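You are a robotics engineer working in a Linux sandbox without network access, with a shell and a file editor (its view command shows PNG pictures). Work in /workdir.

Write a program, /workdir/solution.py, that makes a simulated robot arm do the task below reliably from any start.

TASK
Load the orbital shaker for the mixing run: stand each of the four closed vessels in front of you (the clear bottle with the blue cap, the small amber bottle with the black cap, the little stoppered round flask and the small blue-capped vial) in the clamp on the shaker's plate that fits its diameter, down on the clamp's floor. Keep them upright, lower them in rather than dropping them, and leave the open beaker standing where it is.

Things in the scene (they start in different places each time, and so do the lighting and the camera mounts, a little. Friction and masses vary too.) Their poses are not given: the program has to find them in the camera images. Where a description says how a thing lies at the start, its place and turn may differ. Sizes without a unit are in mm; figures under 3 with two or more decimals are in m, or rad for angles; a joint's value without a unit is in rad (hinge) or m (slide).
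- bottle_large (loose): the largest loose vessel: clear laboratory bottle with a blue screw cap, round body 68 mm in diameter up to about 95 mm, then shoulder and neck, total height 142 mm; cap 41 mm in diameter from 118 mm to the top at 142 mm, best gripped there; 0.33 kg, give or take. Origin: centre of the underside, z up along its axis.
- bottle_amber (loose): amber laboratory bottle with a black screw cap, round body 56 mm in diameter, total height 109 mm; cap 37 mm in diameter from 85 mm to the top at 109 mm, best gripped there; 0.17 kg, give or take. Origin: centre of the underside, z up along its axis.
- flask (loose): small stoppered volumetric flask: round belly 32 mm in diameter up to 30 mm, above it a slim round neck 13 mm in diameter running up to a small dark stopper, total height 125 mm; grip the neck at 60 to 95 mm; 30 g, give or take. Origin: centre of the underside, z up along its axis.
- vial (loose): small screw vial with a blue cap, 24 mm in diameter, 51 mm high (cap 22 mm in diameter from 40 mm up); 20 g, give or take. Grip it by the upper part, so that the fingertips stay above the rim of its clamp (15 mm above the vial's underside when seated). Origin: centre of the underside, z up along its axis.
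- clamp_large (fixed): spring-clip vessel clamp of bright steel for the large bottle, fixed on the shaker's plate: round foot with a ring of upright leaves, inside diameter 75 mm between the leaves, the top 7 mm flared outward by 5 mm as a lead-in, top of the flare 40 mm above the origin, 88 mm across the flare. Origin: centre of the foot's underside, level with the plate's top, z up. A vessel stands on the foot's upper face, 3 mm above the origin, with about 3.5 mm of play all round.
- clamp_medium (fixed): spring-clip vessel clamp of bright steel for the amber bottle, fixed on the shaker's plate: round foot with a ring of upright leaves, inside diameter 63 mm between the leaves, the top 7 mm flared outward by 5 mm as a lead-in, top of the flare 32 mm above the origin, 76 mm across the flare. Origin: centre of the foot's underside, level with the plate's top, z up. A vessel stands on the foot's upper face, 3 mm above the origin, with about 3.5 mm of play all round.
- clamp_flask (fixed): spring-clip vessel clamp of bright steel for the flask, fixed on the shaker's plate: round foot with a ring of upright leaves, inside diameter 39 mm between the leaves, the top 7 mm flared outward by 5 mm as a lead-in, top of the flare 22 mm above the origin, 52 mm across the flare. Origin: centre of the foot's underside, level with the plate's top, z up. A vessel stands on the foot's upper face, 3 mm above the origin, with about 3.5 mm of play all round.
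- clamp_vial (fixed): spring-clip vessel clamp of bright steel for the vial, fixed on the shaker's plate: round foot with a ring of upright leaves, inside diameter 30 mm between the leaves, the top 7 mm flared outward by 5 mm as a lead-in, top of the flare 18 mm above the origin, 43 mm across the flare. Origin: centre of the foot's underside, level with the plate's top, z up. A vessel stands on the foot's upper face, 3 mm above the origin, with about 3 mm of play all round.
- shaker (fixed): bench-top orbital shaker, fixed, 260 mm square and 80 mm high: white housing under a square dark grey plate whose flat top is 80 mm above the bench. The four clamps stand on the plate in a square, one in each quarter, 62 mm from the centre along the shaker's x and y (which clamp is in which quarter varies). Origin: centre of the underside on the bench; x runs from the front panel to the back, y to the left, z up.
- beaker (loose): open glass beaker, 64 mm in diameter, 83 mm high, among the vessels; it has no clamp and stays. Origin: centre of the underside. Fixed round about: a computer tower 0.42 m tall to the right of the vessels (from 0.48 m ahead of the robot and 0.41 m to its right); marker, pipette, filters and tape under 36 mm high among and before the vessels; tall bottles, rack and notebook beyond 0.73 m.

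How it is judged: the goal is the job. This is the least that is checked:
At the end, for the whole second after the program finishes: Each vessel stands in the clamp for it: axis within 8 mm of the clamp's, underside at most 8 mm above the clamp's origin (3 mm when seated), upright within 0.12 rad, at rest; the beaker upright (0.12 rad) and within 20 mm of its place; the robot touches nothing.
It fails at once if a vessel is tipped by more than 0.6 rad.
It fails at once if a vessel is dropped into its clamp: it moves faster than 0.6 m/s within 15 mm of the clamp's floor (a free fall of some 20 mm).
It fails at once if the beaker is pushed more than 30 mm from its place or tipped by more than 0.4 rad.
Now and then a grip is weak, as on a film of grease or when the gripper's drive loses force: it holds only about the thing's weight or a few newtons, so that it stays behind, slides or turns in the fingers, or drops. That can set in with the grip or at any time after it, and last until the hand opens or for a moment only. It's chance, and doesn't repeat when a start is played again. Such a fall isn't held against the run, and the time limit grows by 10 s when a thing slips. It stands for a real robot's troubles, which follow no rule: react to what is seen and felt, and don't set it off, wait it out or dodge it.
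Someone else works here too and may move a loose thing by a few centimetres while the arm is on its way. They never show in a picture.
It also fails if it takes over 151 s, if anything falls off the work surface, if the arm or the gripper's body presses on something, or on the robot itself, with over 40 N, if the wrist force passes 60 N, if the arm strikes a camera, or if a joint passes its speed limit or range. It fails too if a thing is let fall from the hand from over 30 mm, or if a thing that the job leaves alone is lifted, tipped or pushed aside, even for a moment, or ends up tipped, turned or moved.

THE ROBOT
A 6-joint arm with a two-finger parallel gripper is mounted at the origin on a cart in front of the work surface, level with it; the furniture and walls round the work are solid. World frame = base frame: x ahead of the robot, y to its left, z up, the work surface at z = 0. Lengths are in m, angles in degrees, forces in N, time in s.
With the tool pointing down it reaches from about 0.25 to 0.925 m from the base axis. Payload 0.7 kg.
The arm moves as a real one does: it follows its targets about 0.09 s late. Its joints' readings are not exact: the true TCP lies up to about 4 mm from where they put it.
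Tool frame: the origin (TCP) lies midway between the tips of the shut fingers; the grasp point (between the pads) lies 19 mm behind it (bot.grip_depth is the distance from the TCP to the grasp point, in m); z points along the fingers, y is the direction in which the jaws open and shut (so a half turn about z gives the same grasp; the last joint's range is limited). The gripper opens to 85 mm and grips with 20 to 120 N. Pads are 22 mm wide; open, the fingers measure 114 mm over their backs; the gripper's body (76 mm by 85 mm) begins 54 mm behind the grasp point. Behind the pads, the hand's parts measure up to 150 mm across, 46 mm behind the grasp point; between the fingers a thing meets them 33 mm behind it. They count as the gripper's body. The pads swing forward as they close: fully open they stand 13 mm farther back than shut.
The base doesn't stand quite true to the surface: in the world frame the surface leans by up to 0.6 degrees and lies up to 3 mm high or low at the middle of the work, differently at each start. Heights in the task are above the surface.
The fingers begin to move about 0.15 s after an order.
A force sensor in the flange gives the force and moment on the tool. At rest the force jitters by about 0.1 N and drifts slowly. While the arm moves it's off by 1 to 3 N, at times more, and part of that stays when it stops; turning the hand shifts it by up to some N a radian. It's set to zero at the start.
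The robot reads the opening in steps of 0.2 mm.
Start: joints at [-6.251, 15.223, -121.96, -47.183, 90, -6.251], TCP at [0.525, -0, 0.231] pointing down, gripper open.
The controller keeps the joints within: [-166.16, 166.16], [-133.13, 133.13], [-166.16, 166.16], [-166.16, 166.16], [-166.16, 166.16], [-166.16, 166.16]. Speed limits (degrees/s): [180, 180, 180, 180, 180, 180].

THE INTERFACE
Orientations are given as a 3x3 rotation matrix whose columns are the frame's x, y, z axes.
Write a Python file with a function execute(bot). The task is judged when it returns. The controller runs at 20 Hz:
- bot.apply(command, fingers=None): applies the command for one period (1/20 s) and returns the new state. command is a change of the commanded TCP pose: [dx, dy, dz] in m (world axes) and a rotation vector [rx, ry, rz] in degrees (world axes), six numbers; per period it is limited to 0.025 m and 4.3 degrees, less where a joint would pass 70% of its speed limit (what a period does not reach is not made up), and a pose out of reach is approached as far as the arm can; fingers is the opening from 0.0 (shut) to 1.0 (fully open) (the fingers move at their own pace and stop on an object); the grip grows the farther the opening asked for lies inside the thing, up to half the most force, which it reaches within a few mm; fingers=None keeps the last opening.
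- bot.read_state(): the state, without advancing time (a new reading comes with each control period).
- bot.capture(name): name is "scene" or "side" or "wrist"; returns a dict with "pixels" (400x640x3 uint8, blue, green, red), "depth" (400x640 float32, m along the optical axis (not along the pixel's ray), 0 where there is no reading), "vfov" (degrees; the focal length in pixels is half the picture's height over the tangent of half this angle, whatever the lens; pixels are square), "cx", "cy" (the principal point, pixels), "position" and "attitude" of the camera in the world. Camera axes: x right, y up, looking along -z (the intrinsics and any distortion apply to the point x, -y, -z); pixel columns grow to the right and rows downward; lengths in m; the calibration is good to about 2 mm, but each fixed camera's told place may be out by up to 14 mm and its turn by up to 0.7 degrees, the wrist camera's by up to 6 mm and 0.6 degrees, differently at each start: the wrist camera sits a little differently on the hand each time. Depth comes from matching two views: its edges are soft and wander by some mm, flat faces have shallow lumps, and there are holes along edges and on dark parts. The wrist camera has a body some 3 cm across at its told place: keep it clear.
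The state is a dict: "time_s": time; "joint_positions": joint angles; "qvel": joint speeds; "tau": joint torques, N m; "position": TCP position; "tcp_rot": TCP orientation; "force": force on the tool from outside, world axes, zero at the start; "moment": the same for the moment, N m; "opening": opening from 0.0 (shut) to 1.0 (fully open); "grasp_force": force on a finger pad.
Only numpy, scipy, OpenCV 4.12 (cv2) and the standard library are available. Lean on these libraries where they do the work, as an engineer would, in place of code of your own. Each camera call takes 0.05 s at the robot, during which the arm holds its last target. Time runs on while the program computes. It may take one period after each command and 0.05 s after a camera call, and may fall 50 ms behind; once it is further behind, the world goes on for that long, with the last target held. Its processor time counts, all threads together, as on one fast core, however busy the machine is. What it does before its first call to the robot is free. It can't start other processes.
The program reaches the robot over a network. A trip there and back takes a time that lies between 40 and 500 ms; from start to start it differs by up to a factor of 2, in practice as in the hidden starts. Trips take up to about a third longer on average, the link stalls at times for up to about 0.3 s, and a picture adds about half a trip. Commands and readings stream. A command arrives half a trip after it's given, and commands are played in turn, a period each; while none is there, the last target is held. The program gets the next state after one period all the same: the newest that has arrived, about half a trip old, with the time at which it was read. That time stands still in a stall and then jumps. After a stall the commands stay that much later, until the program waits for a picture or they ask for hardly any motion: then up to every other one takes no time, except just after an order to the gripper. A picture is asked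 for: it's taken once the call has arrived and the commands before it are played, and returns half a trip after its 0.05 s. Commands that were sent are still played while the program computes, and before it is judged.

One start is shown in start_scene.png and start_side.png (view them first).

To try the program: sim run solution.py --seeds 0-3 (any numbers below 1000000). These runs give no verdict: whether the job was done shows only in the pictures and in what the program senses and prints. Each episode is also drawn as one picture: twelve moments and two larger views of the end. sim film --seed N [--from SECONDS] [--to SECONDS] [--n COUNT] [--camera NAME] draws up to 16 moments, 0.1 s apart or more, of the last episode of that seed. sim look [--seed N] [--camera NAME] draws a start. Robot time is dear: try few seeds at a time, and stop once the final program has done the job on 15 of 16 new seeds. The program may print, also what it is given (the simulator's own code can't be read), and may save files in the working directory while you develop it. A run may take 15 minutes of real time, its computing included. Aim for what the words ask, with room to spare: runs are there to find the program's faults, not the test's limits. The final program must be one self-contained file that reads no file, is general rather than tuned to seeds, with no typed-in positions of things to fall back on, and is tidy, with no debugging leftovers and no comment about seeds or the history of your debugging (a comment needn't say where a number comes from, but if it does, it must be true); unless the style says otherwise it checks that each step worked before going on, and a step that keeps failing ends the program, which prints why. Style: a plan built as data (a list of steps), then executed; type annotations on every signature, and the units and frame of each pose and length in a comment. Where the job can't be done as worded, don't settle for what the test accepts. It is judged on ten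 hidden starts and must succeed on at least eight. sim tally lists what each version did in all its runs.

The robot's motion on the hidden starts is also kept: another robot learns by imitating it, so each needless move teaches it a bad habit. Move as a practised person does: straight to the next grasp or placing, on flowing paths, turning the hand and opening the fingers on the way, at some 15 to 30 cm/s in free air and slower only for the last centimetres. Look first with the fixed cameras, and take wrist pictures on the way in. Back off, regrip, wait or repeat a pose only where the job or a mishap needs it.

View /workdir/start_scene.png

View /workdir/start_side.png

```bash
cd /workdir; ls -la; sim --help; sim run --help; sim look --help; sim film --help; nproc; python3 -V
```

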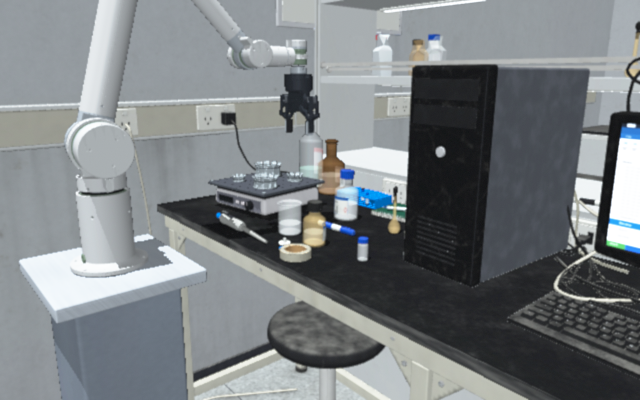

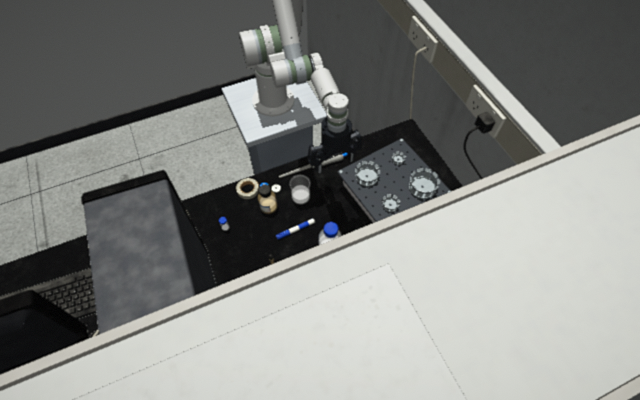

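```text
total 644
drwxr-xr-x  3 agent agent   4096 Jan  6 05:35 .
drwxr-xr-x 23 root  root    4096 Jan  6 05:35 ..
drwxr-xr-x  2 agent agent   4096 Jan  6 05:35 pics
-rw-r--r--  1 agent agent 318133 Jan  1  1970 start_scene.png
-rw-r--r--  1 agent agent 325652 Jan  1  1970 start_side.png
usage: sim [-h] {run,look,film,tally} ...

positional arguments:
  {run,look,film,tally}

options:
  -h, --help            show this help message and exit
usage: sim run [-h] [--seeds SEEDS] [--film] program

positional arguments:
  program

options:
  -h, --help     show this help message and exit
  --seeds SEEDS
  --film
usage: sim look [-h] [--seed SEED] [--camera CAMERA]

options:
  -h, --help       show this help message and exit
  --seed SEED
  --camera CAMERA
usage: sim film [-h] [--seed SEED] [--from START] [--to STOP] [--n N]
                [--camera CAMERA]

options:
  -h, --help       show this help message and exit
  --seed SEED
  --from START
  --to STOP
  --n N
  --camera CAMERA
4
Python 3.13.15
```

```bash
cd /workdir; mkdir -p data; cat > probe.py <<'E'
import numpy as np, pickle, time, os
def execute(bot):
    print([a for a in dir(bot) if not a.startswith('_')], bot.grip_depth)
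    s=bot.read_state(); print(s)
    d={}
    for n in ['scene','side','wrist']:
        d[n]=bot.capture(n); print(n,{k:v for k,v in d[n].items() if k not in('pixels','depth')}, bot.read_state()['time_s'])
    d['state']=s
    pickle.dump(d,open('data/p_%d.pkl'%(time.time()*1000),'wb'))
E
sim run probe.py --seeds 0-5; ls data pics
```

```text
seed 0: ran (1.77 s)
  peaks (forces smoothed over 0.04 s; joint_speed as a share of its limit): {'wrist_N': 0.02, 'joint_speed': 0.0}
  printed:
    ['PlanningError', 'apply', 'capture', 'grip_depth', 'read_state'] 0.0187
    {'time_s': 0.0, 'joint_positions': array([  -6.25087463,   15.25267051, -121.98652504,  -47.16212678,
             90.00035791,   -6.25117723]), 'qvel': array([ 0.09732102, -0.03382997, -0.20192473,  0.01804367, -0.12753646,
            0.00195642]), 'tau': array([-8.12295878e-02, -1.67339201e+01,  9.21028793e+00, -2.53640996e+00,
           -9.36836104e-03,  8.30312852e-03]), 'position': array([5.24679033e-01, 3.34184809e-05, 2.30789092e-01]), 'tcp_rot': array([[ 9.99999107e-01,  5.17513481e-06, -1.33642617e-03],
           [ 5.37916793e-06, -9.99999988e-01,  1.52667149e-04],
           [-1.33642536e-03, -1.52674201e-04, -9.99999095e-01]]), 'force': array([0., 0., 0.]), 'moment': array([-4.96448958e-05, -6.98519544e-04,  4.22541737e-04]), 'grasp_force': 0.0, 'opening': 1.0003747072599531}
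    scene {'vfov': 43.42045346550805, 'cx': 315.5500535978199, 'cy': 195.39099664393768, 'position': array([-0.33069225, -1.11556124,  0.39281405]), 'attitude': array([[ 0.77328332,  0.1723416 , -0.61018955],
           [-0.63273298,  0.14749851, -0.76019285],
           [-0.0410108 ,  0.9739315 ,  0.22310435]])} 0.125
    side {'vfov': 50.08056367098398, 'cx': 317.6868400845862, 'cy': 203.5695675458921, 'position': array([ 1.1309236 , -0.31260032,  1.19940735]), 'attitude': array([[ 0.37307411, -0.7928145 ,  0.48193452],
           [ 0.92779771,  0.32028786, -0.19132981],
           [-0.00266873,  0.51851794,  0.85506258]])} 0.275
    wrist {'vfov': 55.55989327364676, 'cx': 321.75270493298035, 'cy': 208.19823367973385, 'position': array([0.59901292, 0.00115137, 0.37240817]), 'attitude': array([[ 2.26750557e-04,  9.57309951e-01,  2.89063327e-01],
           [-9.99999925e-01,  1.26084452e-04,  3.66869919e-04],
           [ 3.14761833e-04, -2.89063388e-01,  9.57309907e-01]])} 0.4333
seed 1: ran (1.67 s)
  peaks (forces smoothed over 0.04 s; joint_speed as a share of its limit): {'wrist_N': 0.01, 'joint_speed': 0.0}
  printed:
    ['PlanningError', 'apply', 'capture', 'grip_depth', 'read_state'] 0.0187
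    {'time_s': 0.0, 'joint_positions': array([  -6.25094589,   15.25241989, -121.98677621,  -47.16225293,
             90.00023167,   -6.25091573]), 'qvel': array([-0.03444764,  0.0325284 , -0.1477483 , -0.03283006,  0.1888122 ,
            0.14163098]), 'tau': array([ 1.25376883e-02, -2.14252679e+01,  9.27851274e+00, -2.53904449e+00,
            1.96678834e-02,  1.94157919e-02]), 'position': array([5.24677517e-01, 3.24535867e-05, 2.30789985e-01]), 'tcp_rot': array([[ 9.99999110e-01, -6.29373558e-07, -1.33448677e-03],
           [-4.28880659e-07, -9.99999989e-01,  1.50239986e-04],
           [-1.33448685e-03, -1.50239280e-04, -9.99999098e-01]]), 'force': array([0., 0., 0.]), 'moment': array([0.00809624, 0.00539718, 0.00305075]), 'grasp_force': 0.0, 'opening': 1.0003747072599531}
    scene {'vfov': 43.42045346550805, 'cx': 315.5500535978199, 'cy': 195.39099664393768, 'position': array([-0.30786277, -1.0924217 ,  0.39820844]), 'attitude': array([[ 0.77678598,  0.15559107, -0.61024172],
           [-0.62967645,  0.17566894, -0.75673508],
           [-0.01054071,  0.97207605,  0.2344292 ]])} 0.1
    side {'vfov': 50.08056367098398, 'cx': 317.6868400845862, 'cy': 203.5695675458921, 'position': array([ 1.1586272 , -0.30109089,  1.21718048]), 'attitude': array([[ 0.34911003, -0.80245039,  0.48393756],
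           [ 0.93700161,  0.30568078, -0.1690776 ],
           [-0.01225402,  0.51247696,  0.85861354]])} 0.2167
    wrist {'vfov': 55.55989327364676, 'cx': 321.75270493298035, 'cy': 208.19823367973385, 'position': array([0.59901211, 0.00115448, 0.37241115]), 'attitude': array([[ 2.23661981e-04,  9.57311194e-01,  2.89059212e-01],
           [-9.99999924e-01,  1.22217072e-04,  3.68997729e-04],
           [ 3.17917685e-04, -2.89059273e-01,  9.57311149e-01]])} 0.3417
seed 2: ran (1.79 s)
  peaks (forces smoothed over 0.04 s; joint_speed as a share of its limit): {'wrist_N': 0.02, 'joint_speed': 0.0}
  printed:
    ['PlanningError', 'apply', 'capture', 'grip_depth', 'read_state'] 0.0187
    {'time_s': 0.0, 'joint_positions': array([  -6.25060227,   15.25282418, -121.98643042,  -47.16216742,
             90.00030195,   -6.25083378]), 'qvel': array([-0.05605385, -0.07336259,  0.11641716,  0.0088016 ,  0.1364618 ,
           -0.13194421]), 'tau': array([-9.84614350e-02, -1.68137335e+01,  1.13789986e+01, -2.53518428e+00,
           -8.63606838e-03, -1.50616012e-02]), 'position': array([5.24679867e-01, 3.56091759e-05, 2.30788472e-01]), 'tcp_rot': array([[ 9.99999106e-01,  3.93572544e-06, -1.33685247e-03],
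           [ 4.13856299e-06, -9.99999988e-01,  1.51724969e-04],
           [-1.33685186e-03, -1.51730366e-04, -9.99999095e-01]]), 'force': array([0., 0., 0.]), 'moment': array([-0.00012429,  0.00117621,  0.00088697]), 'grasp_force': 0.0, 'opening': 1.0003747072599531}
    scene {'vfov': 43.42045346550805, 'cx': 315.5500535978199, 'cy': 195.39099664393768, 'position': array([-0.33868024, -1.10993032,  0.38712496]), 'attitude': array([[ 0.7782028 ,  0.14371823, -0.61134727],
           [-0.62800715,  0.17386135, -0.75853758],
           [-0.00272601,  0.97422651,  0.22555546]])} 0.1333
    side {'vfov': 50.08056367098398, 'cx': 317.6868400845862, 'cy': 203.5695675458921, 'position': array([ 1.15366978, -0.31033721,  1.21769006]), 'attitude': array([[ 0.40257975, -0.78887521,  0.46433333],
           [ 0.91536155,  0.34330886, -0.21036219],
           [ 0.00653977,  0.50972044,  0.86031524]])} 0.2917
    wrist {'vfov': 55.55989327364676, 'cx': 321.75270493298035, 'cy': 208.19823367973385, 'position': array([0.59901244, 0.00117098, 0.37240577]), 'attitude': array([[ 2.27424439e-04,  9.57310687e-01,  2.89060889e-01],
           [-9.99999925e-01,  1.26810777e-04,  3.66798531e-04],
           [ 3.14484117e-04, -2.89060951e-01,  9.57310643e-01]])} 0.4583
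seed 3: ran (1.72 s)
  peaks (forces smoothed over 0.04 s; joint_speed as a share of its limit): {'wrist_N': 0.01, 'joint_speed': 0.0}
  printed:
    ['PlanningError', 'apply', 'capture', 'grip_depth', 'read_state'] 0.0187
    {'time_s': 0.0, 'joint_positions': array([  -6.25085885,   15.25308509, -121.98652971,  -47.16230379,
             90.00048387,   -6.25096654]), 'qvel': array([-0.07909292,  0.08227279,  0.00170466,  0.08233821, -0.02822405,
           -0.09731028]), 'tau': array([-2.73246911e-02, -1.70113622e+01,  9.12270573e+00, -2.50382542e+00,
            3.67970645e-03, -3.01498333e-03]), 'position': array([5.24679537e-01, 3.39849947e-05, 2.30785801e-01]), 'tcp_rot': array([[ 9.99999102e-01,  1.76984040e-06, -1.34038953e-03],
           [ 1.97802135e-06, -9.99999988e-01,  1.55312461e-04],
           [-1.34038924e-03, -1.55314973e-04, -9.99999090e-01]]), 'force': array([0., 0., 0.]), 'moment': array([-0.00637372,  0.0009983 ,  0.00485885]), 'grasp_force': 0.0, 'opening': 1.0003747072599531}
    scene {'vfov': 43.42045346550805, 'cx': 315.5500535978199, 'cy': 195.39099664393768, 'position': array([-0.32974164, -1.09486392,  0.3876422 ]), 'attitude': array([[ 0.79051519,  0.11102136, -0.6022956 ],
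           [-0.61146738,  0.19854482, -0.76595535],
           [ 0.03454526,  0.97378345,  0.22483863]])} 0.1083
    side {'vfov': 50.08056367098398, 'cx': 317.6868400845862, 'cy': 203.5695675458921, 'position': array([ 1.11805677, -0.30427629,  1.21997454]), 'attitude': array([[ 0.38903612, -0.80704668,  0.44421454],
           [ 0.92115599,  0.33500029, -0.19810715],
           [ 0.01106972,  0.48626172,  0.8737431 ]])} 0.2583
    wrist {'vfov': 55.55989327364676, 'cx': 321.75270493298035, 'cy': 208.19823367973385, 'position': array([0.59901565, 0.00115593, 0.37240744]), 'attitude': array([[ 2.24640661e-04,  9.57309929e-01,  2.89063400e-01],
           [-9.99999925e-01,  1.23913993e-04,  3.66758808e-04],
           [ 3.15282848e-04, -2.89063461e-01,  9.57309885e-01]])} 0.4
seed 4: ran (1.67 s)
  peaks (forces smoothed over 0.04 s; joint_speed as a share of its limit): {'wrist_N': 0.02, 'joint_speed': 0.0}
  printed:
    ['PlanningError', 'apply', 'capture', 'grip_depth', 'read_state'] 0.0187
    {'time_s': 0.0, 'joint_positions': array([  -6.2509685 ,   15.25260986, -121.98653159,  -47.16213485,
             90.00021784,   -6.2509726 ]), 'qvel': array([-0.01733342,  0.04041951, -0.06059701, -0.03760923, -0.04339353,
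            0.0318709 ]), 'tau': array([ 3.06550475e-02, -1.67018992e+01,  1.14314014e+01, -2.53196553e+00,
           -1.91413559e-02, -1.14404063e-02]), 'position': array([5.24678978e-01, 3.20341987e-05, 2.30789621e-01]), 'tcp_rot': array([[ 9.99999108e-01, -3.12683488e-08, -1.33561352e-03],
           [ 1.69235550e-07, -9.99999989e-01,  1.50121082e-04],
           [-1.33561351e-03, -1.50121174e-04, -9.99999097e-01]]), 'force': array([0., 0., 0.]), 'moment': array([ 0.00113065, -0.00211469,  0.0098957 ]), 'grasp_force': 0.0, 'opening': 1.0003747072599531}
    scene {'vfov': 43.42045346550805, 'cx': 315.5500535978199, 'cy': 195.39099664393768, 'position': array([-0.31769423, -1.08459423,  0.42944933]), 'attitude': array([[ 0.77740081,  0.16646965, -0.60657714],
           [-0.62900259,  0.20278853, -0.75048821],
           [-0.00192663,  0.96496874,  0.26235781]])} 0.1
    side {'vfov': 50.08056367098398, 'cx': 317.6868400845862, 'cy': 203.5695675458921, 'position': array([ 1.14435942, -0.30108506,  1.22300049]), 'attitude': array([[ 0.32551021, -0.81761034,  0.47492782],
           [ 0.9454605 ,  0.27499402, -0.17459304],
           [ 0.01214677,  0.50585731,  0.86253164]])} 0.2167
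    wrist {'vfov': 55.55989327364676, 'cx': 321.75270493298035, 'cy': 208.19823367973385, 'position': array([0.59901388, 0.00115106, 0.3724115 ]), 'attitude': array([[ 2.23071111e-04,  9.57311459e-01,  2.89058335e-01],
           [-9.99999924e-01,  1.21495594e-04,  3.69344027e-04],
           [ 3.18457955e-04, -2.89058396e-01,  9.57311413e-01]])} 0.3417
seed 5: ran (1.81 s)
  peaks (forces smoothed over 0.04 s; joint_speed as a share of its limit): {'wrist_N': 0.01, 'joint_speed': 0.0}
  printed:
    ['PlanningError', 'apply', 'capture', 'grip_depth', 'read_state'] 0.0187
    {'time_s': 0.0, 'joint_positions': array([  -6.25063716,   15.25253472, -121.98671557,  -47.16240231,
             90.00049564,   -6.25110173]), 'qvel': array([ 0.04711429,  0.18274718, -0.08053964, -0.13769251,  0.05080362,
           -0.01066025]), 'tau': array([-1.34939775e-01, -2.16704289e+01,  9.18748823e+00, -2.51845423e+00,
           -3.43429870e-02,  9.68975562e-03]), 'position': array([5.24678630e-01, 3.61590432e-05, 2.30789799e-01]), 'tcp_rot': array([[ 9.99999112e-01,  7.99936320e-06, -1.33233439e-03],
           [ 8.20539151e-06, -9.99999988e-01,  1.54631698e-04],
           [-1.33233314e-03, -1.54642493e-04, -9.99999100e-01]]), 'force': array([0., 0., 0.]), 'moment': array([-0.00952353, -0.00334953, -0.00081249]), 'grasp_force': 0.0, 'opening': 1.0003747072599531}
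    scene {'vfov': 43.42045346550805, 'cx': 315.5500535978199, 'cy': 195.39099664393768, 'position': array([-0.31997041, -1.08398242,  0.38426403]), 'attitude': array([[ 0.77217591,  0.15081469, -0.61725141],
           [-0.6351136 ,  0.15358245, -0.75699614],
           [-0.01936715,  0.97655894,  0.21437712]])} 0.125
    side {'vfov': 50.08056367098398, 'cx': 317.6868400845862, 'cy': 203.5695675458921, 'position': array([ 1.15530072, -0.32314516,  1.2094708 ]), 'attitude': array([[ 0.4005914 , -0.7782421 ,  0.4835967 ],
           [ 0.91625194,  0.33852973, -0.21419618],
           [ 0.00298462,  0.52890156,  0.84867793]])} 0.3
    wrist {'vfov': 55.55989327364676, 'cx': 321.75270493298035, 'cy': 208.19823367973385, 'position': array([0.59901089, 0.00116887, 0.37240619]), 'attitude': array([[ 2.28494342e-04,  9.57310894e-01,  2.89060201e-01],
           [-9.99999925e-01,  1.27979452e-04,  3.66630205e-04],
           [ 3.13985323e-04, -2.89060263e-01,  9.57310851e-01]])} 0.4667
6 run
data:
p_1799213941099.pkl
p_1799213941183.pkl
p_1799213941185.pkl
p_1799213941281.pkl
p_1799213945360.pkl
p_1799213945482.pkl

pics:
```

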